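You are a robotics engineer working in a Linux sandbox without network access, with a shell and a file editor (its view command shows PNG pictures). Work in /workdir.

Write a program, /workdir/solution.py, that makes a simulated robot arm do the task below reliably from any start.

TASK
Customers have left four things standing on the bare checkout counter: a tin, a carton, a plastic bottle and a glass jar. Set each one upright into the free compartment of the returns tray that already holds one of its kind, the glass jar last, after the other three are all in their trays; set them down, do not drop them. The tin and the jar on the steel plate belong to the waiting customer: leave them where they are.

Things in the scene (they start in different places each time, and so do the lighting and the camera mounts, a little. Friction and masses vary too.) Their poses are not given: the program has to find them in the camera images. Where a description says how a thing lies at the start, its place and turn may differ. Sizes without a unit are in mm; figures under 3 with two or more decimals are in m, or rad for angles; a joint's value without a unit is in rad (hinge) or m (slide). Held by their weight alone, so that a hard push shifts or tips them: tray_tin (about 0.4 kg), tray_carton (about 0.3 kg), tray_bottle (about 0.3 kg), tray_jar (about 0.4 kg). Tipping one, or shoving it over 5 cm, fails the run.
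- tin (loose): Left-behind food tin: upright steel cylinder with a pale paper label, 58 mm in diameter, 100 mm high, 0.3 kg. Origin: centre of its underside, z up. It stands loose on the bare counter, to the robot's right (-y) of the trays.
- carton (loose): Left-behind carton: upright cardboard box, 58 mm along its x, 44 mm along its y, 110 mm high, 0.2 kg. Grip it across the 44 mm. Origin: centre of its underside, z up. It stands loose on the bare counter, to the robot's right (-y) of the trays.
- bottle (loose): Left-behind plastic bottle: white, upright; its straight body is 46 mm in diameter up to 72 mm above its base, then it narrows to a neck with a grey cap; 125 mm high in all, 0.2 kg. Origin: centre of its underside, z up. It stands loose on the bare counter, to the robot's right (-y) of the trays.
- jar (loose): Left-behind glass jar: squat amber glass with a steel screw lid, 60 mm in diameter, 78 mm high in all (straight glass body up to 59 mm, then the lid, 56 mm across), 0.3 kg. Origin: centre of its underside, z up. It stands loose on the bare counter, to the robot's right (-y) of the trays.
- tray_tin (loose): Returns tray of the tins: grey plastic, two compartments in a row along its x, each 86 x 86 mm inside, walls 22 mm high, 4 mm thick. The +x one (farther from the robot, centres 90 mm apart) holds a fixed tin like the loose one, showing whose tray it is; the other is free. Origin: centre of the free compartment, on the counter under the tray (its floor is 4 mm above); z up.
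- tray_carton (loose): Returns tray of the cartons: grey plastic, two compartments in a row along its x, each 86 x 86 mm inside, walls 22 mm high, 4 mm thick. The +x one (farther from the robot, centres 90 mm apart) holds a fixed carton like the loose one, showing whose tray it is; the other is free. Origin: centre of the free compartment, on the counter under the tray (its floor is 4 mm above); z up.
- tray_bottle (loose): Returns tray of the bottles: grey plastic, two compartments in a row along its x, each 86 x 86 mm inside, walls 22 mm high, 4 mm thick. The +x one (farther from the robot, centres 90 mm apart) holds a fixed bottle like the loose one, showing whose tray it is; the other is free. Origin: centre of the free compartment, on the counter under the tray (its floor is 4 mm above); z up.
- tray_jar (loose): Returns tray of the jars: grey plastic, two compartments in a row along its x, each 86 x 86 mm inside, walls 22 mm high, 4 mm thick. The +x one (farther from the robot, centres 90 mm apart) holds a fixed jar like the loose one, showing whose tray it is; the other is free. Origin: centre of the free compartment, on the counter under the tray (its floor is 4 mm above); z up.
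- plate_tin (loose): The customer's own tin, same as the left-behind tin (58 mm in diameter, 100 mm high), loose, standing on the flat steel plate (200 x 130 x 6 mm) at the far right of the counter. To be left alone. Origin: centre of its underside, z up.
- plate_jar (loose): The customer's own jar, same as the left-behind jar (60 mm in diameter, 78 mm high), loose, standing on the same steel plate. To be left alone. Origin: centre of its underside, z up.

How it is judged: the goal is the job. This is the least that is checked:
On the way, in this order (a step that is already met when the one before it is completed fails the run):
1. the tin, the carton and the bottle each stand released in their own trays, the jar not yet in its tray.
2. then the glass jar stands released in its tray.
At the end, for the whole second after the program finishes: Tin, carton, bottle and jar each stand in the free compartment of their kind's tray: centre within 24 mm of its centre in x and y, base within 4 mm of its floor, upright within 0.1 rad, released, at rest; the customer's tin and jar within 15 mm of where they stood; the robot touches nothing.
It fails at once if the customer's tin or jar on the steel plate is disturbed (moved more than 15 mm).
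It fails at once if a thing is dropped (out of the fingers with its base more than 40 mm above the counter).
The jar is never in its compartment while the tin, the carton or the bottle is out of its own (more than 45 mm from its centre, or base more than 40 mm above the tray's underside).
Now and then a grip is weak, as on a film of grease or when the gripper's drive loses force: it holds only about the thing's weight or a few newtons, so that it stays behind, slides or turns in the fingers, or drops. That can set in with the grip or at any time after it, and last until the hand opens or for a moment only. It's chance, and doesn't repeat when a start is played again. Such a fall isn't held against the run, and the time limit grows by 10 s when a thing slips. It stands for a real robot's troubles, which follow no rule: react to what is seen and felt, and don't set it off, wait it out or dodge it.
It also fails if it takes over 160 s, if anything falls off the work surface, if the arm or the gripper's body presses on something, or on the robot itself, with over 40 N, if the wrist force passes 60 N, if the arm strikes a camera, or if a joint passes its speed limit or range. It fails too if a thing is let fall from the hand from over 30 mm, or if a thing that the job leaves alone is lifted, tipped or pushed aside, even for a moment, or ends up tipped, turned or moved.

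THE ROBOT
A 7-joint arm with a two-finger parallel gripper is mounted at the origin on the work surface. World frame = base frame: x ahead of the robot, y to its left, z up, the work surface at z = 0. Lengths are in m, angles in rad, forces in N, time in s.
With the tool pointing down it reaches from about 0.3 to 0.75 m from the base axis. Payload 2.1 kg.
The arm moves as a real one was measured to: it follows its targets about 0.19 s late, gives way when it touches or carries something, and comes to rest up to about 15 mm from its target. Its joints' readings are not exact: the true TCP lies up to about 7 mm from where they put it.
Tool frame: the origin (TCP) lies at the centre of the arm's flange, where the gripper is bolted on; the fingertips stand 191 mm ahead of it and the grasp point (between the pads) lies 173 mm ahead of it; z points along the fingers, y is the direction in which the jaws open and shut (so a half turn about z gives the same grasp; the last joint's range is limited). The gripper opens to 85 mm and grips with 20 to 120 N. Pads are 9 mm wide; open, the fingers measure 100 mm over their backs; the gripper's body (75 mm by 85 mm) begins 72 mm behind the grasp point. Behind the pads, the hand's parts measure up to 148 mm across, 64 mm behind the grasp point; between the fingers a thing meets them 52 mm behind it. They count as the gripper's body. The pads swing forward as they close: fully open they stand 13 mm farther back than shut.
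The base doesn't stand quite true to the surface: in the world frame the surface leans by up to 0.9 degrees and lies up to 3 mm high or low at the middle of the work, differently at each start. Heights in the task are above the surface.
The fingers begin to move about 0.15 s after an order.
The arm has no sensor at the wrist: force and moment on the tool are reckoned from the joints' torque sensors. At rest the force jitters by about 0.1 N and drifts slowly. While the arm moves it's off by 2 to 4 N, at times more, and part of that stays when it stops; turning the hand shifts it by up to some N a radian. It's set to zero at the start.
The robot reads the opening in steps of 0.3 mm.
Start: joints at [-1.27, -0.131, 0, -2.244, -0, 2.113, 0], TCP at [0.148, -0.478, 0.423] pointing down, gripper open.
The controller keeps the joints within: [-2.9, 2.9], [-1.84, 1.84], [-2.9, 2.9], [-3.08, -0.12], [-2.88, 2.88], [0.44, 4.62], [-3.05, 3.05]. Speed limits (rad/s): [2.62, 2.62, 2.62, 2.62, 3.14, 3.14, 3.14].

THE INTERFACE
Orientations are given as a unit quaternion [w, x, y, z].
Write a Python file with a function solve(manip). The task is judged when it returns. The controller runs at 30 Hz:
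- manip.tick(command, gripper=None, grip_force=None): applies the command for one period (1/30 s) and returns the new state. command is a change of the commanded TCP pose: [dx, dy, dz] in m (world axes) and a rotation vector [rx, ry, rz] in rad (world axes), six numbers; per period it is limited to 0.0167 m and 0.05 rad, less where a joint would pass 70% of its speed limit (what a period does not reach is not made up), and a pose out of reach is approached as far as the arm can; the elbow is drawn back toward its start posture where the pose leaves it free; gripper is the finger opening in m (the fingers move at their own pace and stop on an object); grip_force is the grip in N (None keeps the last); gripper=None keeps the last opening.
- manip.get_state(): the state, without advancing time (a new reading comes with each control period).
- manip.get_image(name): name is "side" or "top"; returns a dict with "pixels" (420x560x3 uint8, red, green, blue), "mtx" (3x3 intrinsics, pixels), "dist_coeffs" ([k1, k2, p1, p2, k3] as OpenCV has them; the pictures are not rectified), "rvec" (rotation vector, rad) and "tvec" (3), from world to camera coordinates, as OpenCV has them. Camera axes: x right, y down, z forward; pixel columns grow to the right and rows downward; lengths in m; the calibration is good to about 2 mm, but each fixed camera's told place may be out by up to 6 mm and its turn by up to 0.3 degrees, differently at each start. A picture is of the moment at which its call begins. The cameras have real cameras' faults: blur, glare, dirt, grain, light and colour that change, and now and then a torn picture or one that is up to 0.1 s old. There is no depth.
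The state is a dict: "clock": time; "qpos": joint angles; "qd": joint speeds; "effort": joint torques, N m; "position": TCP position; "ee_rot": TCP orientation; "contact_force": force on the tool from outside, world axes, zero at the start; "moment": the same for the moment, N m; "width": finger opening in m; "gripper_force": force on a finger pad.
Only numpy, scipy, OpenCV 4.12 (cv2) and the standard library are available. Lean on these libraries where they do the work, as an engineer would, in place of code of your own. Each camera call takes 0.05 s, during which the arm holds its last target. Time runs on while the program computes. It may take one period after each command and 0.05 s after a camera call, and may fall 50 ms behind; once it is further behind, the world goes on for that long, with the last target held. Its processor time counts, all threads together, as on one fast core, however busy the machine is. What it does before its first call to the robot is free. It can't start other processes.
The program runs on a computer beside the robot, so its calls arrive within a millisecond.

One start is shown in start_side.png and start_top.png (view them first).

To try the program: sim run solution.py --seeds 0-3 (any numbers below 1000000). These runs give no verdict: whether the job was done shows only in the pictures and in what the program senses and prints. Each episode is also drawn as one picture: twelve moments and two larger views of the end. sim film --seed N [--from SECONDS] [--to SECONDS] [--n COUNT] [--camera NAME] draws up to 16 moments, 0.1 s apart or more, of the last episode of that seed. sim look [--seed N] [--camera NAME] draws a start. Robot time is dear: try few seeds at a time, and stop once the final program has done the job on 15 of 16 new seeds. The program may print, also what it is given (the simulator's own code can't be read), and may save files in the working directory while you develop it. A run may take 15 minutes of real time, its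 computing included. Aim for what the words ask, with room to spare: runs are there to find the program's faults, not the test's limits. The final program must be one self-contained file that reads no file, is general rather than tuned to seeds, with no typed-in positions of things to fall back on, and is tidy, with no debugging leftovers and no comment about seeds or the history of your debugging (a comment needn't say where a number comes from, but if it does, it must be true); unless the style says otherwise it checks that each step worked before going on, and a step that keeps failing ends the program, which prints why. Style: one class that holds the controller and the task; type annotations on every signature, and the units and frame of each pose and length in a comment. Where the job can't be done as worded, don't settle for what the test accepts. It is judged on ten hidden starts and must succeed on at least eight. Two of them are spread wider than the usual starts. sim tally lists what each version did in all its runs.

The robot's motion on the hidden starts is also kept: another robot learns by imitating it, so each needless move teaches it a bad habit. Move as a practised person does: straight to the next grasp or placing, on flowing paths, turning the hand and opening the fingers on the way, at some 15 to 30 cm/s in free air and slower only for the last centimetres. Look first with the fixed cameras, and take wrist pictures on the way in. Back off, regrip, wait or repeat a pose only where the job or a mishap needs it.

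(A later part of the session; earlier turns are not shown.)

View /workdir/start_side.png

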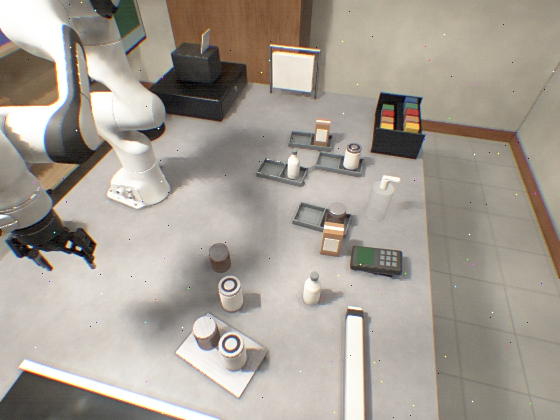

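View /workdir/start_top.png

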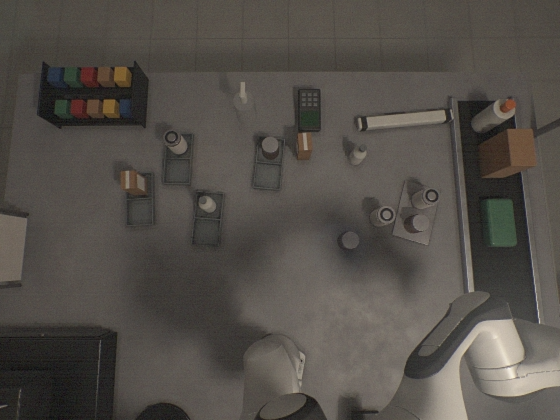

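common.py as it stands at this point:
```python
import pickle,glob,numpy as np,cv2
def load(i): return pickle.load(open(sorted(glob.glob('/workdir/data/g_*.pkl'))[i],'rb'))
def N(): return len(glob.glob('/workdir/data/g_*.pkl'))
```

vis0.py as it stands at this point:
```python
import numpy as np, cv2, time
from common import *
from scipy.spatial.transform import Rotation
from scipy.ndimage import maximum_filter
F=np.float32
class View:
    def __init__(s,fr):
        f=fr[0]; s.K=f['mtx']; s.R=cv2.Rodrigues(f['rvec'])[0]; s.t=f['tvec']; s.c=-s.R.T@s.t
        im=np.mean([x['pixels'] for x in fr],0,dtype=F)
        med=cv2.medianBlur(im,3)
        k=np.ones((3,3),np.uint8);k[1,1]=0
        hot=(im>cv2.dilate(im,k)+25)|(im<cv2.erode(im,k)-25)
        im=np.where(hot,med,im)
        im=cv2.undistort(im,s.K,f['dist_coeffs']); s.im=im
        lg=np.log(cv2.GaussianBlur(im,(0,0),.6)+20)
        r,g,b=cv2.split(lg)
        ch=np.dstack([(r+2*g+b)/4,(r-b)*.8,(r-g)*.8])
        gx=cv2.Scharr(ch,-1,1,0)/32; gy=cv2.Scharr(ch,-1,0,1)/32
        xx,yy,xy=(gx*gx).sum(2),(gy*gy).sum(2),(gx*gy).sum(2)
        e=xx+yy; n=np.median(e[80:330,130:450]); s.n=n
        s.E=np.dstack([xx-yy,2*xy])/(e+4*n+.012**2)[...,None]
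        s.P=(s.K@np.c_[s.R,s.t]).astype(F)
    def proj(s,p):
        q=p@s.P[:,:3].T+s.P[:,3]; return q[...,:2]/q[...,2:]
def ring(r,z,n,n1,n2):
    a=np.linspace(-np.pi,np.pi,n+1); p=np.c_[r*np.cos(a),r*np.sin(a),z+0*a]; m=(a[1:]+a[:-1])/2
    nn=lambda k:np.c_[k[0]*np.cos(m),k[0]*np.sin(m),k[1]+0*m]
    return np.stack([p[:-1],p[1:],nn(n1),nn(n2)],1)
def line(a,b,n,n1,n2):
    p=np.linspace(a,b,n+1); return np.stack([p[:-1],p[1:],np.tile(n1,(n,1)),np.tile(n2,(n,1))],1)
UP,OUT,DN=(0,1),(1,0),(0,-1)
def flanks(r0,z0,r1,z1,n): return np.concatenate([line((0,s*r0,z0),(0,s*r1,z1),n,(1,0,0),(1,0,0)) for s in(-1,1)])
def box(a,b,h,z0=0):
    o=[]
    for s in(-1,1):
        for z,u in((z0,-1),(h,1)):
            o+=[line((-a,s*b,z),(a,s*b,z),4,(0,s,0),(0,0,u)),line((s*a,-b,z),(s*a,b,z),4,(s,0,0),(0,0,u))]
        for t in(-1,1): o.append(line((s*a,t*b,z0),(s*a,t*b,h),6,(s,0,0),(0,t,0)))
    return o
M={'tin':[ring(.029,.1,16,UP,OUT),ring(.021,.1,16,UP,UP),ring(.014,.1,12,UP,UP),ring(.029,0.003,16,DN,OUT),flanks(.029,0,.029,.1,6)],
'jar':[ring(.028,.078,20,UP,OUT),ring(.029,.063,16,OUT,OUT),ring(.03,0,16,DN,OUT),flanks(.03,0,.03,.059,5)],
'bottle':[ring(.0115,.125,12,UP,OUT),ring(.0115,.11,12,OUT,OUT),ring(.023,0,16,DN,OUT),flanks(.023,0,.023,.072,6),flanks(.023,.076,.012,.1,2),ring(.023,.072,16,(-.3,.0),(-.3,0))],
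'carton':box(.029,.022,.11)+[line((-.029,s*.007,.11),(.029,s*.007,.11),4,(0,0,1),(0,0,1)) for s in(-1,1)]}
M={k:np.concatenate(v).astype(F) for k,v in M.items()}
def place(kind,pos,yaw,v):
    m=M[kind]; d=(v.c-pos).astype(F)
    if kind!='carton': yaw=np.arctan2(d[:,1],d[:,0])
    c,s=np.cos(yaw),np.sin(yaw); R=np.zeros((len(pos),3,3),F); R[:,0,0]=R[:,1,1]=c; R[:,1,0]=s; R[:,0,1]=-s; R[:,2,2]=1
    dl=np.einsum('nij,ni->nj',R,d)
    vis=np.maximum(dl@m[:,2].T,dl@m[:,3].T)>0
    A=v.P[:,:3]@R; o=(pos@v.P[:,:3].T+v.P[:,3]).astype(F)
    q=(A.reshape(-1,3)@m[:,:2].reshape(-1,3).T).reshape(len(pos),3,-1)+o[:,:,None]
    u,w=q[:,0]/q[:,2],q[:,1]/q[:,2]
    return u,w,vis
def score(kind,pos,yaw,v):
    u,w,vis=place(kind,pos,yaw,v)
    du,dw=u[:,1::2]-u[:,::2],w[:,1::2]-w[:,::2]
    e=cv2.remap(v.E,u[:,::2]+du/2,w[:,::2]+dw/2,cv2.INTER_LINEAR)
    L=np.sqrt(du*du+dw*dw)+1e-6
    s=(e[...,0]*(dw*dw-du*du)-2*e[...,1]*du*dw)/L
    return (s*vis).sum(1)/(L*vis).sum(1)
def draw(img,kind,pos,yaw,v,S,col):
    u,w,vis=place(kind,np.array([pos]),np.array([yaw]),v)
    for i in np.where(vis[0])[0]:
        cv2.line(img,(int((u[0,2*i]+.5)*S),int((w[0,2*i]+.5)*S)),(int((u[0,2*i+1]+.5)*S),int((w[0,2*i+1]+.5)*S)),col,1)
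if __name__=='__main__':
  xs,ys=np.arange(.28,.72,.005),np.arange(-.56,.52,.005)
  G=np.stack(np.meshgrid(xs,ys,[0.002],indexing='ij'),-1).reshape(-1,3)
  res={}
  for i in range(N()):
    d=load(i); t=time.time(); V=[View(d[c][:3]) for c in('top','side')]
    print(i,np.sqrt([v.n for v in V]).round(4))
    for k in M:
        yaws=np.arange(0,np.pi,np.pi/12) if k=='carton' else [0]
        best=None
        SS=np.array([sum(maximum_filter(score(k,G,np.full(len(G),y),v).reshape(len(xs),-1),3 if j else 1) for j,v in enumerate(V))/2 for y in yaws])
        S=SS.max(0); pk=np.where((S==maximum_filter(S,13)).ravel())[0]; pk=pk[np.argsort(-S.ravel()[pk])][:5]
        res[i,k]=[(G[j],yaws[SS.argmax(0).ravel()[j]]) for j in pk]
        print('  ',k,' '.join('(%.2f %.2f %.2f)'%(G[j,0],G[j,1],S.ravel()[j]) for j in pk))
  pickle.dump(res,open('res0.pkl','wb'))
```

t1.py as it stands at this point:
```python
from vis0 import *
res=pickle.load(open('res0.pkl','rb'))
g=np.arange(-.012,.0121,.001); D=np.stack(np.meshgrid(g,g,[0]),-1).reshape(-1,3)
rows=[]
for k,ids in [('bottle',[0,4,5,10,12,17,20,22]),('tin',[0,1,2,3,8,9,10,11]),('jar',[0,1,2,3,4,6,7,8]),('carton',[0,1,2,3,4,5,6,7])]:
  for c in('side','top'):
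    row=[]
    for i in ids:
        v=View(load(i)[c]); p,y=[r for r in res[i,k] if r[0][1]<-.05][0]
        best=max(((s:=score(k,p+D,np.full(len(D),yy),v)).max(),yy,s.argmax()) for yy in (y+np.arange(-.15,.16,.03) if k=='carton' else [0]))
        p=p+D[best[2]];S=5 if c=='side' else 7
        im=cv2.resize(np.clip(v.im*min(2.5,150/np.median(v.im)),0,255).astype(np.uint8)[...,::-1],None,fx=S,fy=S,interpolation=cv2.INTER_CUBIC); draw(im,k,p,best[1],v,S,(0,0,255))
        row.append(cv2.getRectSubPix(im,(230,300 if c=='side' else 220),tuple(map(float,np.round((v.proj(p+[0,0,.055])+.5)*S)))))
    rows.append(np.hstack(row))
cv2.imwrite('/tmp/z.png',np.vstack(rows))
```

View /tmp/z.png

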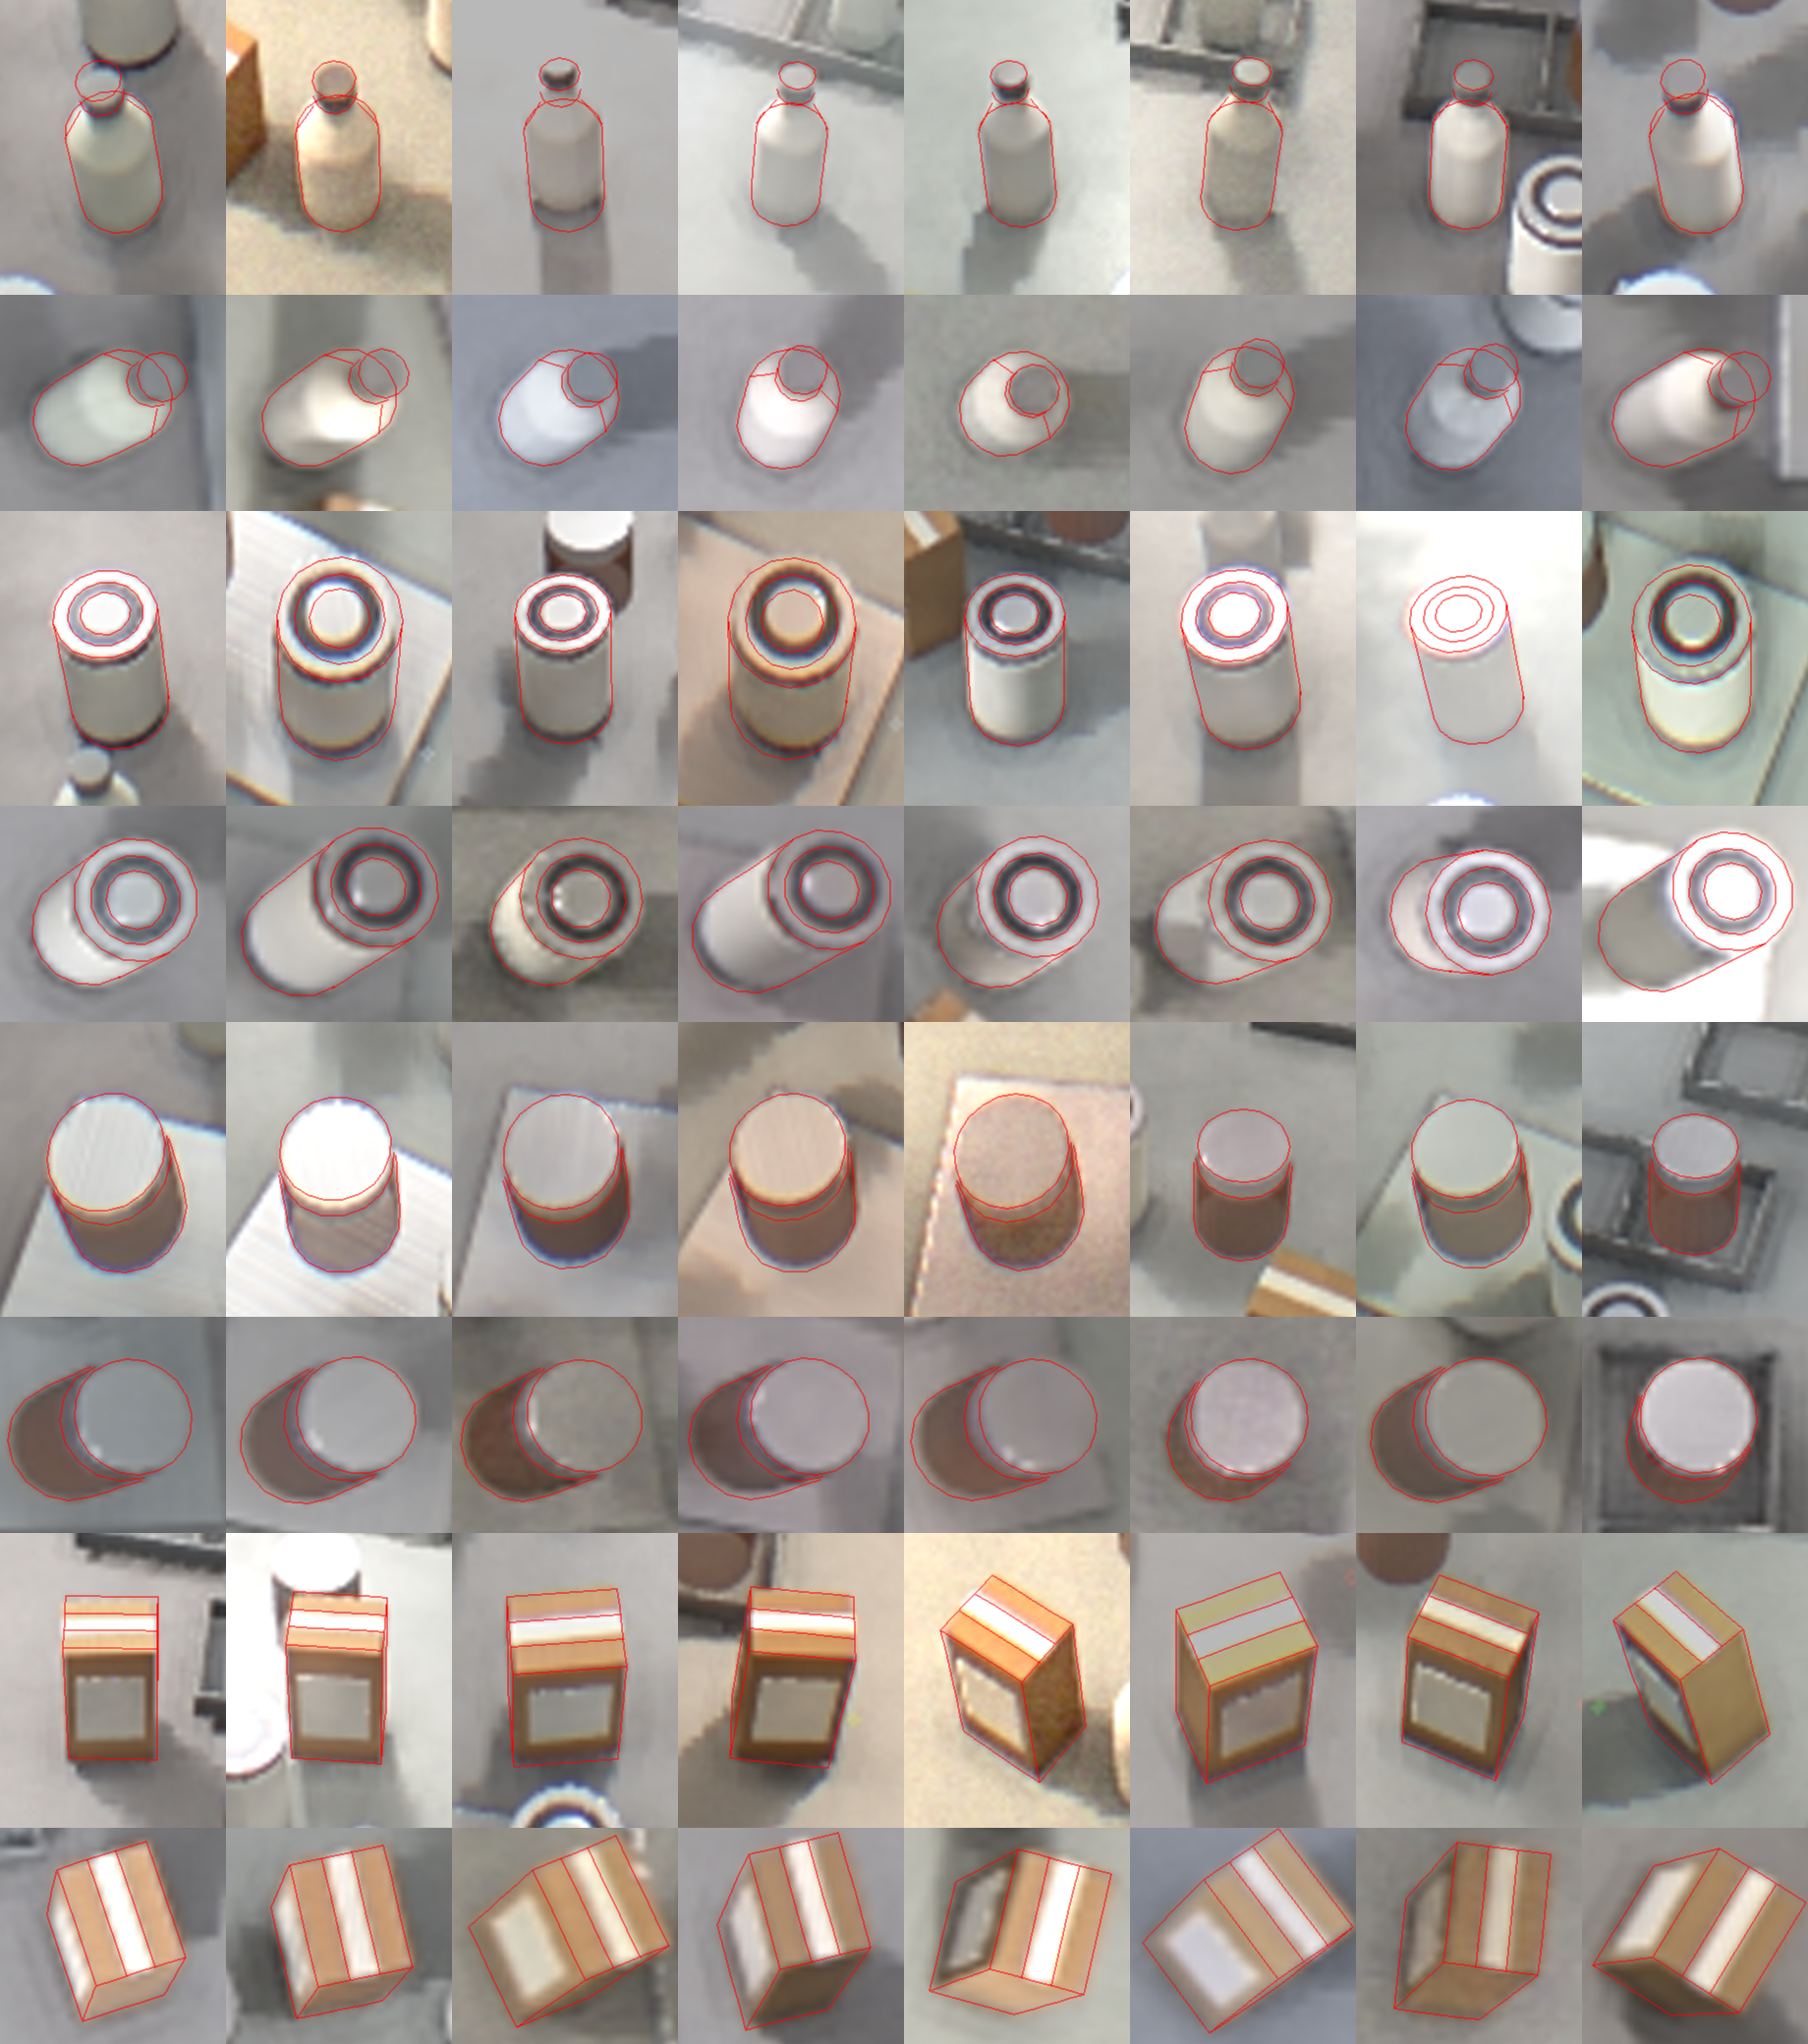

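```bash
cd /workdir; python3 -c "
import pickle,numpy as np
from scipy.signal import lfilter
log,_=pickle.load(open('probe.pkl','rb'))
P=np.array([p for s,p,q in log]); M=np.array([s['position'] for s,p,q in log])
r=[]
for d in range(0,7):
  for tau in np.arange(.01,.25,.01):
    a=1-np.exp(-1/30/tau); X=np.vstack([np.repeat(P[:1],d,0),P])[:len(P)]-P[0]
    Y=lfilter([a],[1,a-1],X,axis=0)+P[0]; r.append((np.sqrt(((Y-M)**2).mean())*1000,d,round(tau,2)))
for d in range(7): print(min(x for x in r if x[1]==d))
W=[(round(s['clock'],2),round(s['width']*1000,1),round(s['gripper_force'],1)) for s,p,q in log]
i=[k for k,w in enumerate(W) if w[1]<84][0]; print(W[i-7:i+16])
"
```

```text
(np.float64(6.808607939879168), 0, np.float64(0.22))
(np.float64(6.549124412101515), 1, np.float64(0.19))
(np.float64(6.35149959877019), 2, np.float64(0.15))
(np.float64(6.226752767269083), 3, np.float64(0.12))
(np.float64(6.163436156843261), 4, np.float64(0.09))
(np.float64(6.1258746046575165), 5, np.float64(0.05))
(np.float64(6.113363119847109), 6, np.float64(0.02))
[(6.77, 85.3, 0.0), (6.8, 85.3, 0.0), (7.13, 85.3, 0.0), (7.17, 85.3, 0.0), (7.2, 85.3, 0.0), (7.23, 85.3, 0.0), (7.27, 84.0, 0.0), (7.3, 79.5, 0.0), (7.33, 74.5, 0.0), (7.37, 69.5, 0.0), (7.4, 64.5, 0.0), (7.43, 59.5, 0.0), (7.47, 54.5, 0.0), (7.5, 49.5, 0.0), (7.53, 46.4, 0.0), (7.57, 46.1, 0.0), (7.6, 45.9, 0.0), (7.63, 45.9, 0.0), (7.67, 45.9, 0.0), (7.7, 45.9, 0.0), (7.73, 45.9, 0.0), (7.77, 45.9, 0.0), (7.8, 45.9, 0.0)]
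```

```bash
cd /workdir; cat > part_vision.py <<'E'
"""Sort the tin, carton, bottle and jar left on a checkout counter into their returns trays.

Things are found by matching wire-frame models to the edges in the two fixed cameras.
Lengths are in m, angles in rad, forces in N, times in s. Poses are in the world (robot base)
frame unless a comment says otherwise; a thing's own frame has its origin at the centre of its
underside and z up.
"""
from __future__ import annotations

import itertools
from collections import deque
from dataclasses import dataclass, replace
from typing import Any, Callable, Sequence

import cv2
import numpy as np
from scipy.ndimage import maximum_filter
from scipy.optimize import least_squares
from scipy.spatial.transform import Rotation

Array = np.ndarray
UP = np.array([0.0, 0.0, 1.0])

# ---------------------------------------------------------------------------- the scene

# Sizes in m: height, width between the jaws, radius of the circle round the footprint.
HEIGHT = {"tin": 0.100, "carton": 0.110, "bottle": 0.125, "jar": 0.078, "tray": 0.022}
WIDTH = {"tin": 0.058, "carton": 0.044, "bottle": 0.046, "jar": 0.060}
RADIUS = {"tin": 0.029, "carton": 0.036, "bottle": 0.023, "jar": 0.030}
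KINDS = ("tin", "carton", "bottle", "jar")
ROUND = ("tin", "bottle", "jar")
TRAY_PITCH = 0.090  # m from the free compartment to the occupied one, along the tray's x
TRAY_FLOOR = 0.004  # m above the counter
PLATE_TOP = 0.006  # m above the counter
SEARCH_AREA = ((0.24, 0.80), (-0.62, 0.62))  # m, world x and y
MIN_MATCH = 0.3  # edge match (1 is perfect) below which a thing counts as not seen


@dataclass
class Thing:
    """Something on the counter."""

    kind: str
    pos: Array  # origin, m, world frame
    rot: Array  # 3x3, own frame to world frame
    match: float = 0.0

    @property
    def yaw(self) -> float:
        """Heading of the thing's x axis, rad, world frame."""
        return float(np.arctan2(self.rot[1, 0], self.rot[0, 0]))

    @property
    def centre(self) -> Array:
        """Point half way up the thing's axis, m, world frame."""
        return self.pos + self.rot[:, 2] * HEIGHT[self.kind] / 2


@dataclass
class View:
    """One camera's picture, reduced to edge directions."""

    projection: Array  # 3x4, world (m) to undistorted pixels
    eye: Array  # camera position, m, world frame
    edges: Array  # per pixel: strength (0..1) times cos and sin of twice the gradient's angle


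def turn(yaw: float | Array) -> Array:
    """Rotation matrices for turns (rad) about z."""
    rot = np.zeros(np.shape(yaw) + (3, 3))
    rot[..., 0, 0] = rot[..., 1, 1] = np.cos(yaw)
    rot[..., 1, 0] = np.sin(yaw)
    rot[..., 0, 1] = -np.sin(yaw)
    rot[..., 2, 2] = 1.0
    return rot


def gap(a: Array, b: Array) -> float:
    """Horizontal distance, m, between two world points."""
    return float(np.hypot(a[0] - b[0], a[1] - b[1]))


# ---------------------------------------------------------------------------- wire-frame models
# A model is an (n, 4, 3) array in the thing's own frame: each segment's two ends (m) and the
# normals of the two faces that meet there. Round models have their x axis toward the camera.

def line(start: Sequence[float], end: Sequence[float], count: int,
         face_a: Sequence[float], face_b: Sequence[float]) -> Array:
    points = np.linspace(start, end, count + 1)
    faces = [np.tile(face, (count, 1)) for face in (face_a, face_b)]
    return np.stack([points[:-1], points[1:], *faces], axis=1)


def ring(radius: float, z: float, count: int, rise_a: float, rise_b: float) -> Array:
    """A circle whose two faces' normals rise by the given angles (deg) above the horizontal."""
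    step = np.pi / count
    ends = [(radius * np.cos(step), side * radius * np.sin(step), z) for side in (-1, 1)]
    faces = [(np.cos(rise), 0.0, np.sin(rise)) for rise in np.radians([rise_a, rise_b])]
    return np.array(ends + faces) @ turn(2 * step * np.arange(count)).transpose(0, 2, 1)


def flanks(radius: float, top: float, count: int) -> list[Array]:
    """The two outline edges of a cylinder."""
    return [line((0, y, 0), (0, y, top), count, (1, 0, 0), (1, 0, 0)) for y in (-radius, radius)]


def rectangle(x0: float, x1: float, y: float, z: float, face: Sequence[float],
              facing: int) -> list[Array]:
    """A level rectangle between `face` and walls that face out (1), in (-1) or are absent (0)."""
    count = max(3, round((x1 - x0) / 0.018))
    return ([line((x0, s * y, z), (x1, s * y, z), count, face, (0, s * facing, 0))
             for s in (-1, 1)]
            + [line((x, -y, z), (x, y, z), 4, face, (s * facing, 0, 0))
               for s, x in ((-1, x0), (1, x1))])


def build_models() -> dict[str, Array]:
    carton = rectangle(-0.029, 0.029, 0.022, 0.11, UP, 1)
    carton += rectangle(-0.029, 0.029, 0.022, 0.0, -UP, 1)
    for sx, sy in itertools.product((-1, 1), repeat=2):
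        x, y = sx * 0.029, sy * 0.022
        carton.append(line((x, y, 0), (x, y, 0.11), 6, (sx, 0, 0), (0, sy, 0)))
    carton += [line((-0.029, y, 0.11), (0.029, y, 0.11), 3, UP, UP) for y in (-0.007, 0.007)]
    shoulders = [line((-0.009, s * 0.0205, 0.074), (-0.005, s * 0.011, 0.097), 2,
                      (0.9, 0, -0.45), (0.9, 0, -0.45)) for s in (-1, 1)]
    parts = {
        "tin": [ring(0.029, 0.1, 16, 90, 0), ring(0.021, 0.1, 14, 90, 90),
                ring(0.014, 0.1, 10, 90, 90), ring(0.029, 0.002, 16, -90, 0),
                *flanks(0.029, 0.1, 6)],
        "jar": [ring(0.028, 0.078, 18, 90, 0), ring(0.028, 0.064, 16, 0, 0),
                ring(0.03, 0.0, 16, -90, 0), *flanks(0.03, 0.059, 5)],
        "bottle": [ring(0.0105, 0.125, 10, 90, 0), ring(0.0105, 0.109, 10, 0, 0),
                   ring(0.023, 0.072, 16, 25, 0), ring(0.023, 0.0, 16, -90, 0),
                   *flanks(0.023, 0.072, 6), *shoulders],
        "carton": carton,
        "tray": [*rectangle(-0.047, 0.137, 0.047, 0.022, UP, 1),
                 *rectangle(-0.047, 0.137, 0.047, 0.0, -UP, 1),
                 *rectangle(-0.043, 0.043, 0.043, 0.022, UP, -1),
                 *rectangle(-0.043, 0.043, 0.043, TRAY_FLOOR, -UP, -1)],
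        "plate": rectangle(-0.1, 0.1, 0.065, PLATE_TOP, UP, 1),
    }
    return {kind: np.concatenate(part).astype(np.float32) for kind, part in parts.items()}


MODELS = build_models()


# ---------------------------------------------------------------------------- edge matching

def edge_field(frames: Sequence[dict[str, Any]]) -> Array:
    """Edge directions in the mean of some pictures, independent of how bright they are."""
    image = sum(frame["pixels"].astype(np.float32) for frame in frames) / len(frames)
    around = np.ones((3, 3), np.uint8)
    around[1, 1] = 0
    image = cv2.min(cv2.max(image, cv2.erode(image, around)), cv2.dilate(image, around))  # specks
    if np.any(frames[0]["dist_coeffs"]):
        image = cv2.undistort(image, frames[0]["mtx"], frames[0]["dist_coeffs"])
    light_and_hue = np.float32([[0.25, 0.5, 0.25], [0.8, 0, -0.8], [0.8, -0.8, 0]])
    image = cv2.transform(cv2.log(cv2.GaussianBlur(image, (3, 3), 0.5) + 20), light_and_hue)
    gx, gy = (cv2.Scharr(image, -1, dx, 1 - dx, scale=1 / 32) for dx in (1, 0))
    xx, yy, xy = (cv2.transform(g, np.ones((1, 3))) for g in (gx * gx, gy * gy, gx * gy))
    energy = xx + yy
    energy += 4 * np.median(energy[::4, ::4]) + 0.012 ** 2
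    return cv2.merge([(xx - yy) / energy, 2 * xy / energy])


def make_view(frames: Sequence[dict[str, Any]], error: Array) -> View:
    """`error` corrects the camera's told pose: a shift (m) and a rotation vector, world axes."""
    told = cv2.Rodrigues(frames[0]["rvec"])[0]
    projection = frames[0]["mtx"] @ np.column_stack([told, frames[0]["tvec"]])
    view = View(projection, -told.T @ frames[0]["tvec"], edge_field(frames))
    return corrected(view, error)


def corrected(view: View, error: Array) -> View:
    """The view from a camera shifted by error[:3] (m) and turned by error[3:] (rad)."""
    matrix = view.projection[:, :3] @ cv2.Rodrigues(error[3:])[0].T
    eye = view.eye + error[:3]
    return View(np.column_stack([matrix, -matrix @ eye]), eye, view.edges)


def project(view: View, points: Array) -> Array:
    """Pixel coordinates of world points (m)."""
    rays = points @ view.projection[:, :3].T + view.projection[:, 3]
    return rays[..., :2] / rays[..., 2:]


def outline(view: View, kind: str, pos: Array, rot: Array) -> tuple[Array, Array, Array]:
    """Columns and rows of a model's segment ends, and the segments' visibility, for n poses."""
    model = MODELS[kind]
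    rot = np.broadcast_to(rot, (len(pos), 3, 3))
    to_eye = np.einsum("nij,ni->nj", rot, view.eye - pos)
    if kind in ROUND:
        rot = rot @ turn(np.arctan2(to_eye[:, 1], to_eye[:, 0]))
        to_eye = np.einsum("nij,ni->nj", rot, view.eye - pos)
    facing = np.einsum("nj,jm->nm", to_eye.astype(np.float32), model[:, 2:].reshape(-1, 3).T.copy())
    linear = (view.projection[:, :3] @ rot).astype(np.float32)
    origin = (pos @ view.projection[:, :3].T + view.projection[:, 3]).astype(np.float32)
    rays = linear @ model[:, :2].reshape(-1, 3).T.copy() + origin[:, :, None]
    visible = (facing[:, ::2] > 0) | (facing[:, 1::2] > 0)
    return rays[:, 0] / rays[:, 2], rays[:, 1] / rays[:, 2], visible


def match(view: View, kind: str, pos: Array, rot: Array) -> Array:
    """How well (-1..1) the picture's edges follow a model's visible edges, for n poses."""
    scores = []
    rot = np.broadcast_to(rot, (len(pos), 3, 3))
    for start in range(0, len(pos), 512):
        u, v, visible = outline(view, kind, pos[start:start + 512], rot[start:start + 512])
        du, dv = u[:, 1::2] - u[:, ::2], v[:, 1::2] - v[:, ::2]
        edges = cv2.remap(view.edges, u[:, ::2] + du / 2, v[:, ::2] + dv / 2, cv2.INTER_LINEAR)
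        length = np.sqrt(du * du + dv * dv) + 1e-6
        along = (edges[..., 0] * (dv * dv - du * du) - 2 * edges[..., 1] * du * dv) / length
        scores.append((along * visible).sum(axis=1) / (length * visible).sum(axis=1))
    return np.concatenate(scores)


def refine(views: Sequence[View], thing: Thing, reach: float, swing: float = 0.0) -> Thing:
    """The best matching pose within `reach` (m) sideways and `swing` (rad) about the vertical."""
    if thing.kind in ROUND and thing.rot[2, 2] > 0.9:
        swing = 0.0
    steps = np.linspace(-1, 1, 7)
    trials = np.array(list(itertools.product(steps, steps, steps[1:-1] * 1.5 if swing else [0])))
    for _ in range(3):
        shift = trials * (reach, reach, 0)
        rot = turn(trials[:, 2] * swing) @ thing.rot
        pos = thing.centre + shift - rot[:, :, 2] * HEIGHT[thing.kind] / 2
        scores = np.mean([match(view, thing.kind, pos, rot) for view in views], axis=0)
        best = scores.argmax()
        thing = Thing(thing.kind, pos[best], rot[best], float(scores[best]))
        reach, swing = reach / 3, swing / 2.5
    return thing


def search(views: Sequence[View], kind: str, poses: Sequence[Array], level: Callable[[Array], Array],
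           area: Sequence[Sequence[float]], count: int) -> list[Thing]:
    """The best distinct places for a thing resting on the counter in one of the given turns.

    `level` gives the height (m) of the thing's centre for world points; `area` is the range of
    x and y (m). The first view picks the places worth trying in the others.
    """
    xs, ys = (np.arange(low, high, 0.006) for low, high in area)
    grid = np.stack(np.meshgrid(xs, ys, [0.0], indexing="ij"), axis=-1).reshape(-1, 3)
    grid[:, 2] = level(grid)
    busy = cv2.GaussianBlur(cv2.magnitude(*cv2.split(views[0].edges)), (0, 0), 4)
    pixels = project(views[0], grid).astype(np.float32).reshape(len(xs), len(ys), 2)
    busy = cv2.remap(busy, pixels, None, cv2.INTER_LINEAR).ravel()
    tried = np.flatnonzero(busy > np.quantile(busy, 0.65))
    scores = np.zeros((len(poses), len(grid)))
    for row, rot in zip(scores, poses):
        pos = grid - rot[:, 2] * HEIGHT[kind] / 2
        row[tried] = match(views[0], kind, pos[tried], rot)
        kept = np.argsort(-row)[:len(tried) // 10]
        first = row[kept]
        row[:] = 0
        row[kept] = first + sum(
            np.max([match(view, kind, pos[kept] + (0, dy, 0), rot) for dy in (-0.006, 0, 0.006)],
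                   axis=0) for view in views[1:])
    best = scores.max(axis=0)
    peaks = np.flatnonzero(best == maximum_filter(best.reshape(len(xs), -1), 9).ravel())
    found = []
    for index in peaks[np.argsort(-best[peaks])][:count]:
        rot = poses[scores[:, index].argmax()]
        found.append(Thing(kind, grid[index] - rot[:, 2] * HEIGHT[kind] / 2, rot))
    return found


def fit_each(views: Sequence[View], thing: Thing) -> list[Thing]:
    """Fit a thing in each view alone, which leaves room for the cameras to disagree."""
    first = refine(views[:1], thing, 0.006, 0.2)
    return [first] + [refine([view], first, 0.012, 0.05) for view in views[1:]]


def fit_tray(views: Sequence[View], sample: list[Thing]) -> list[Thing]:
    """The tray round a fixed sample, per view, from the sample's fit in each view."""
    rot = turn(np.arange(-0.7, 0.7, 0.015))
    pos = [fit.pos - rot[:, :, 0] * TRAY_PITCH - UP * TRAY_FLOOR for fit in sample]
    scores = np.array([match(view, "tray", p, rot) for view, p in zip(views, pos)])
    best = scores.sum(axis=0).argmax()
    return [Thing("tray", p[best], rot[best], float(s[best])) for p, s in zip(pos, scores)]


def quality(fits: Sequence[Thing]) -> float:
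    return float(np.mean([fit.match for fit in fits]))


def lifted(views: Sequence[View], fits: Sequence[Thing], height: float) -> list[Thing]:
    """Per-view fits slid along their lines of sight until they stand `height` (m) higher."""
    sights = [view.eye - fit.centre for view, fit in zip(views, fits)]
    return [replace(fit, pos=fit.pos + s * height / s[2]) for fit, s in zip(fits, sights)]


def plate_match(views: Sequence[View], tin: list[Thing], jar: list[Thing]) -> float:
    """How well the steel plate shows round a tin and a jar, given their per-view fits."""
    span = tin[0].pos - jar[0].pos
    if np.hypot(*span[:2]) > 0.16:
        return 0.0
    steps = np.linspace(-1, 1, 7)
    trials = np.array(list(itertools.product(steps * 0.012, steps * 0.012, steps * 0.15)))
    rot = turn(np.arctan2(span[1], span[0]) + trials[:, 2])
    shift = trials * (1, 1, 0) - UP * PLATE_TOP
    return float(np.mean([match(view, "plate", (t.pos + j.pos) / 2 + shift, rot).max()
                          for view, t, j in zip(views, tin, jar)]))


def identify(views: Sequence[View]) -> dict[str, list[Thing]]:
    """Per-view fits of everything the task names. Raises LookupError if something is missing."""
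    found: dict[str, list[list[Thing]]] = {}
    taken: list[Array] = []
    named: dict[str, list[Thing]] = {}
    for kind, number in (("tin", 3), ("carton", 2), ("jar", 3), ("bottle", 2)):
        poses = turn(np.arange(0, np.pi, np.pi / 10) if kind == "carton" else np.zeros(1))
        guesses = search(views, kind, poses, lambda _: HEIGHT[kind] / 2, SEARCH_AREA, len(taken) + number + 3)
        guesses = [g for g in guesses if all(gap(g.pos, other) > 0.05 for other in taken)]
        fits = [fit_each(views, guess) for guess in guesses[:number + 3]]
        trays = [fit_tray(views, lifted(views, fit, TRAY_FLOOR)) for fit in fits]
        best = int(np.argmax([quality(fit) + 2 * quality(tray) for fit, tray in zip(fits, trays)]))
        named["tray_" + kind] = trays[best]
        named["sample_" + kind] = lifted(views, fits.pop(best), TRAY_FLOOR)
        fits = [fit for fit in fits if fit[0].pos[1] < trays[best][0].pos[1] + 0.05]
        found[kind] = sorted(fits, key=quality, reverse=True)[:number - 1]
        if len(found[kind]) < number - 1 or quality(found[kind][-1]) < MIN_MATCH:
            raise LookupError(f"cannot make out every {kind}")
        taken += [fit[0].pos for fit in (named["sample_" + kind], *found[kind])]
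    raised = {kind: [lifted(views, fit, PLATE_TOP) for fit in found[kind]] for kind in ("tin", "jar")}
    pairs = {(i, j): plate_match(views, raised["tin"][i], raised["jar"][j])
             for i, j in itertools.product((0, 1), repeat=2)}
    for kind, index in zip(("tin", "jar"), max(pairs, key=pairs.get)):
        named["plate_" + kind] = raised[kind][index]
        found[kind].pop(index)
    DEBUG['pairs']=pairs
    return named | {kind: found[kind][0] for kind in KINDS}


def surface_height(surface: Array, points: Array) -> Array:
    """World z (m) of the counter under world points; `surface` is its height and two slopes."""
    return surface[0] + surface[1] * (points[..., 0] - 0.5) + surface[2] * points[..., 1]


def reconcile(views: Sequence[View],
              named: dict[str, list[Thing]]) -> tuple[dict[str, Thing], Array, Array]:
    """Bundle adjustment: the things, the counter's surface and each camera's pose error."""
    fits = list(named.values())
    seen = [project(view, np.array([fit[i].centre for fit in fits])) for i, view in enumerate(views)]
    trust = np.array([[np.clip(f.match, 0.1, 0.7) / 0.2 for f in fit] for fit in fits]).T  # 1/pixel
    start = np.array([fit[0].centre for fit in fits])
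    spread = np.array([0.002, 0.008, 0.008] + ([0.003] * 3 + [0.0025] * 3) * len(views))

    def unpack(values: Array) -> tuple[Array, Array, Array]:
        shared = values[:len(spread)] * spread
        centres = start.copy()
        centres[:, :2] += values[len(spread):].reshape(-1, 2) * 0.003
        centres[:, 2] += surface_height(shared[:3], centres)
        return centres, shared[:3], shared[3:].reshape(-1, 6)

    def residuals(values: Array) -> Array:
        centres, _, errors = unpack(values)
        misses = np.ravel([(project(corrected(view, error), centres) - pixels) * weight[:, None]
                           for view, error, pixels, weight in zip(views, errors, seen, trust)])
        return np.concatenate([2 * np.arcsinh(misses / 2), values[:len(spread)]])

    solution = least_squares(residuals, np.zeros(len(spread) + 2 * len(fits)), method="lm", ftol=1e-3)
    centres, surface, errors = unpack(solution.x)
    DEBUG['res']=solution.fun
    things = {name: Thing(fit[0].kind, centre - UP * HEIGHT[fit[0].kind] / 2, fit[0].rot, quality(fit))
              for (name, fit), centre in zip(named.items(), centres)}
    return things, surface, errors

DEBUG={}
E
cat > t2.py <<'E'
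import sys,time
from part_vision import *
from common import *
cv2.setNumThreads(1); np.set_printoptions(suppress=True,linewidth=200,precision=2)
def draw(img,v,t,S,col):
    u,w,vis=outline(v,t.kind,t.pos[None],t.rot)
    for i in np.where(vis[0])[0]:
        cv2.line(img,(int((u[0,2*i]+.5)*S),int((w[0,2*i]+.5)*S)),(int((u[0,2*i+1]+.5)*S),int((w[0,2*i+1]+.5)*S)),col,1)
if __name__=='__main__':
  ims=[];out={}
  for i in range(int(sys.argv[1]),int(sys.argv[2])):
    d=load(i); t=time.process_time(); V=[make_view(d[c][:3],np.zeros(6)) for c in('top','side')]; t1=time.process_time()
    try: n=identify(V)
    except LookupError as e: print(i,e); continue
    t2=time.process_time(); T,s,e=reconcile(V,n); t3=time.process_time(); out[i]=(T,s,e)
    print(i,'t %.2f %.2f %.2f'%(t1-t,t2-t1,t3-t2),' '.join('%s:%.2f'%(k[:2]+k[-3:] if '_' in k else k,x.match) for k,x in T.items()),np.sort(list(DEBUG['pairs'].values()))[-2:],'s',s*1000,'res %.1f %.1f'%(np.abs(DEBUG['res'][:-15]).max(),np.abs(DEBUG['res'][-15:]).max()))
    a=cv2.undistort(d['top'][0]['pixels'],d['top'][0]['mtx'],d['top'][0]['dist_coeffs'])[...,::-1]; a=cv2.resize(a,None,fx=1.6,fy=1.6)
    for k,x in T.items(): draw(a,corrected(V[0],e[0]),x,1.6,(0,0,255) if 'plate' in k else (0,255,255) if '_' in k else {'tin':(255,0,0),'jar':(0,255,0),'bottle':(255,0,255),'carton':(255,255,0)}[k])
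    a=a[170:430,150:760].copy();cv2.putText(a,str(i),(5,20),0,.7,(0,0,255),2); ims.append(a)
  while len(ims)%3: ims.append(ims[0]*0)
  cv2.imwrite('/tmp/z.png',np.vstack([np.hstack(ims[j:j+3]) for j in range(0,len(ims),3)]))
  pickle.dump(out,open('res1.pkl','wb'))
E
OMP_NUM_THREADS=1 OPENBLAS_NUM_THREADS=1 python3 t2.py 0 24
```

View /tmp/z.png

```text
0 t 0.11 0.50 0.09 trtin:0.73 satin:0.80 trton:0.69 saton:0.81 trjar:0.61 sajar:0.74 trtle:0.73 satle:0.66 pltin:0.80 pljar:0.86 tin:0.89 carton:0.86 bottle:0.67 jar:0.88 [0.   0.78] s [-0.96 -8.77  4.72] res 2.5 1.1
1 cannot make out every bottle
2 cannot make out every bottle
3 t 0.03 0.77 0.05 trtin:0.72 satin:0.71 trton:0.72 saton:0.75 trjar:0.70 sajar:0.84 trtle:0.74 satle:0.46 pltin:0.77 pljar:0.82 tin:0.74 carton:0.83 bottle:0.57 jar:0.76 [0.13 0.67] s [-0.18  3.85 -2.21] res 3.2 0.5
4 t 0.04 0.63 0.05 trtin:0.67 satin:0.77 trton:0.62 saton:0.75 trjar:0.65 sajar:0.75 trtle:0.67 satle:0.60 pltin:0.70 pljar:0.77 tin:0.69 carton:0.79 bottle:0.59 jar:0.77 [0.15 0.65] s [ 0.01 -3.82  6.24] res 2.4 1.0
5 t 0.04 0.77 0.07 trtin:0.65 satin:0.53 trton:0.63 saton:0.71 trjar:0.69 sajar:0.68 trtle:0.69 satle:0.66 pltin:0.77 pljar:0.78 tin:0.77 carton:0.85 bottle:0.66 jar:0.77 [0.14 0.69] s [-0.16  5.64 14.81] res 4.7 1.9
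6 t 0.03 0.78 0.09 trtin:0.61 satin:0.72 trton:0.70 saton:0.77 trjar:0.67 sajar:0.85 trtle:0.66 satle:0.60 pltin:0.71 pljar:0.78 tin:0.83 carton:0.81 bottle:0.52 jar:0.83 [0.17 0.58] s [ 0.21 -8.14 -1.57] res 2.2 1.0
7 t 0.07 0.73 0.06 trtin:0.75 satin:0.70 trton:0.77 saton:0.76 trjar:0.76 sajar:0.74 trtle:0.73 satle:0.62 pltin:0.76 pljar:0.85 tin:0.74 carton:0.81 bottle:0.58 jar:0.73 [0.08 0.71] s [ 0.32  2.27 11.35] res 1.6 1.4
8 t 0.06 0.80 0.06 trtin:0.56 satin:0.75 trton:0.56 saton:0.81 trjar:0.49 sajar:0.91 trtle:0.52 satle:0.65 pltin:0.75 pljar:0.83 tin:0.84 carton:0.82 bottle:0.59 jar:0.85 [0.17 0.71] s [-0.13 -5.2   0.66] res 1.6 0.7
9 cannot make out every bottle
10 t 0.03 0.68 0.09 trtin:0.72 satin:0.67 trton:0.68 saton:0.76 trjar:0.79 sajar:0.67 trtle:0.67 satle:0.64 pltin:0.74 pljar:0.78 tin:0.85 carton:0.78 bottle:0.60 jar:0.87 [0.13 0.7 ] s [ 1.36 -7.15  7.41] res 2.7 1.1
11 t 0.06 0.85 0.12 trtin:0.57 satin:0.77 trton:0.62 saton:0.88 trjar:0.62 sajar:0.85 trtle:0.66 satle:0.73 pltin:0.84 pljar:0.68 tin:0.83 carton:0.86 bottle:0.66 jar:0.82 [0.12 0.55] s [0.17 9.67 1.23] res 2.3 1.6
12 t 0.06 0.78 0.10 trtin:0.71 satin:0.81 trton:0.62 saton:0.76 trjar:0.74 sajar:0.76 trtle:0.60 satle:0.31 pltin:0.79 pljar:0.81 tin:0.87 carton:0.81 bottle:0.65 jar:0.92 [0.09 0.8 ] s [0.07 3.75 6.05] res 1.4 0.8
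13 t 0.04 0.85 0.11 trtin:0.57 satin:0.74 trton:0.63 saton:0.84 trjar:0.77 sajar:0.75 trtle:0.73 satle:0.73 pltin:0.76 pljar:0.72 tin:0.71 carton:0.82 bottle:0.59 jar:0.80 [0.   0.31] s [-0.11  0.21 -0.37] res 1.5 0.8
14 t 0.05 0.66 0.08 trtin:0.72 satin:0.79 trton:0.66 saton:0.82 trjar:0.72 sajar:0.77 trtle:0.68 satle:0.61 pltin:0.84 pljar:0.79 tin:0.82 carton:0.84 bottle:0.50 jar:0.84 [0.22 0.7 ] s [-0.88  0.54 -2.73] res 2.9 0.7
15 t 0.05 0.67 0.04 trtin:0.57 satin:0.64 trton:0.50 saton:0.79 trjar:0.48 sajar:0.72 trtle:0.58 satle:0.63 pltin:0.81 pljar:0.81 tin:0.79 carton:0.85 bottle:0.60 jar:0.87 [0.   0.55] s [ 0.48  3.44 -4.38] res 2.0 0.8
16 t 0.04 0.75 0.07 trtin:0.64 satin:0.82 trton:0.57 saton:0.84 trjar:0.67 sajar:0.76 trtle:0.63 satle:0.71 pltin:0.83 pljar:0.74 tin:0.86 carton:0.82 bottle:0.59 jar:0.87 [0.   0.89] s [-0.25 -1.12  7.61] res 2.0 1.0
17 t 0.06 0.87 0.08 trtin:0.73 satin:0.59 trton:0.69 saton:0.68 trjar:0.66 sajar:0.70 trtle:0.69 satle:0.65 pltin:0.71 pljar:0.72 tin:0.72 carton:0.79 bottle:0.61 jar:0.75 [0.11 0.45] s [-0.35 -8.26 15.21] res 1.9 1.9
18 t 0.06 0.88 0.09 trtin:0.45 satin:0.78 trton:0.70 saton:0.73 trjar:0.64 sajar:0.77 trtle:0.63 satle:0.45 pltin:0.74 pljar:0.76 tin:0.82 carton:0.72 bottle:0.67 jar:0.82 [0.17 0.59] s [1.29 3.79 0.89] res 3.0 1.4
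19 t 0.04 0.80 0.14 trtin:0.68 satin:0.82 trton:0.57 saton:0.79 trjar:0.73 sajar:0.82 trtle:0.66 satle:0.75 pltin:0.87 pljar:0.69 tin:0.84 carton:0.83 bottle:0.61 jar:0.85 [0.11 0.8 ] s [-0.45 -5.07 11.8 ] res 1.1 1.5
20 t 0.03 0.84 0.08 trtin:0.67 satin:0.73 trton:0.59 saton:0.86 trjar:0.58 sajar:0.91 trtle:0.61 satle:0.79 pltin:0.78 pljar:0.82 tin:0.85 carton:0.77 bottle:0.72 jar:0.87 [0.   0.74] s [ 0.19  8.54 -6.41] res 2.0 1.1
21 t 0.05 0.70 0.13 trtin:0.62 satin:0.64 trton:0.65 saton:0.70 trjar:0.69 sajar:0.75 trtle:0.71 satle:0.54 pltin:0.70 pljar:0.80 tin:0.75 carton:0.81 bottle:0.60 jar:0.72 [0.26 0.52] s [ 0.08 -2.82 -6.79] res 2.3 1.2
22 t 0.06 0.84 0.10 trtin:0.69 satin:0.87 trton:0.73 saton:0.81 trjar:0.72 sajar:0.67 trtle:0.56 satle:0.61 pltin:0.76 pljar:0.85 tin:0.80 carton:0.86 bottle:0.59 jar:0.83 [0.14 0.34] s [0.58 0.7  2.32] res 2.8 0.4
23 t 0.04 0.74 0.08 trtin:0.63 satin:0.69 trton:0.68 saton:0.80 trjar:0.61 sajar:0.64 trtle:0.61 satle:0.59 pltin:0.82 pljar:0.74 tin:0.80 carton:0.85 bottle:0.55 jar:0.86 [0.   0.77] s [0.68 3.   2.71] res 4.6 0.9
```

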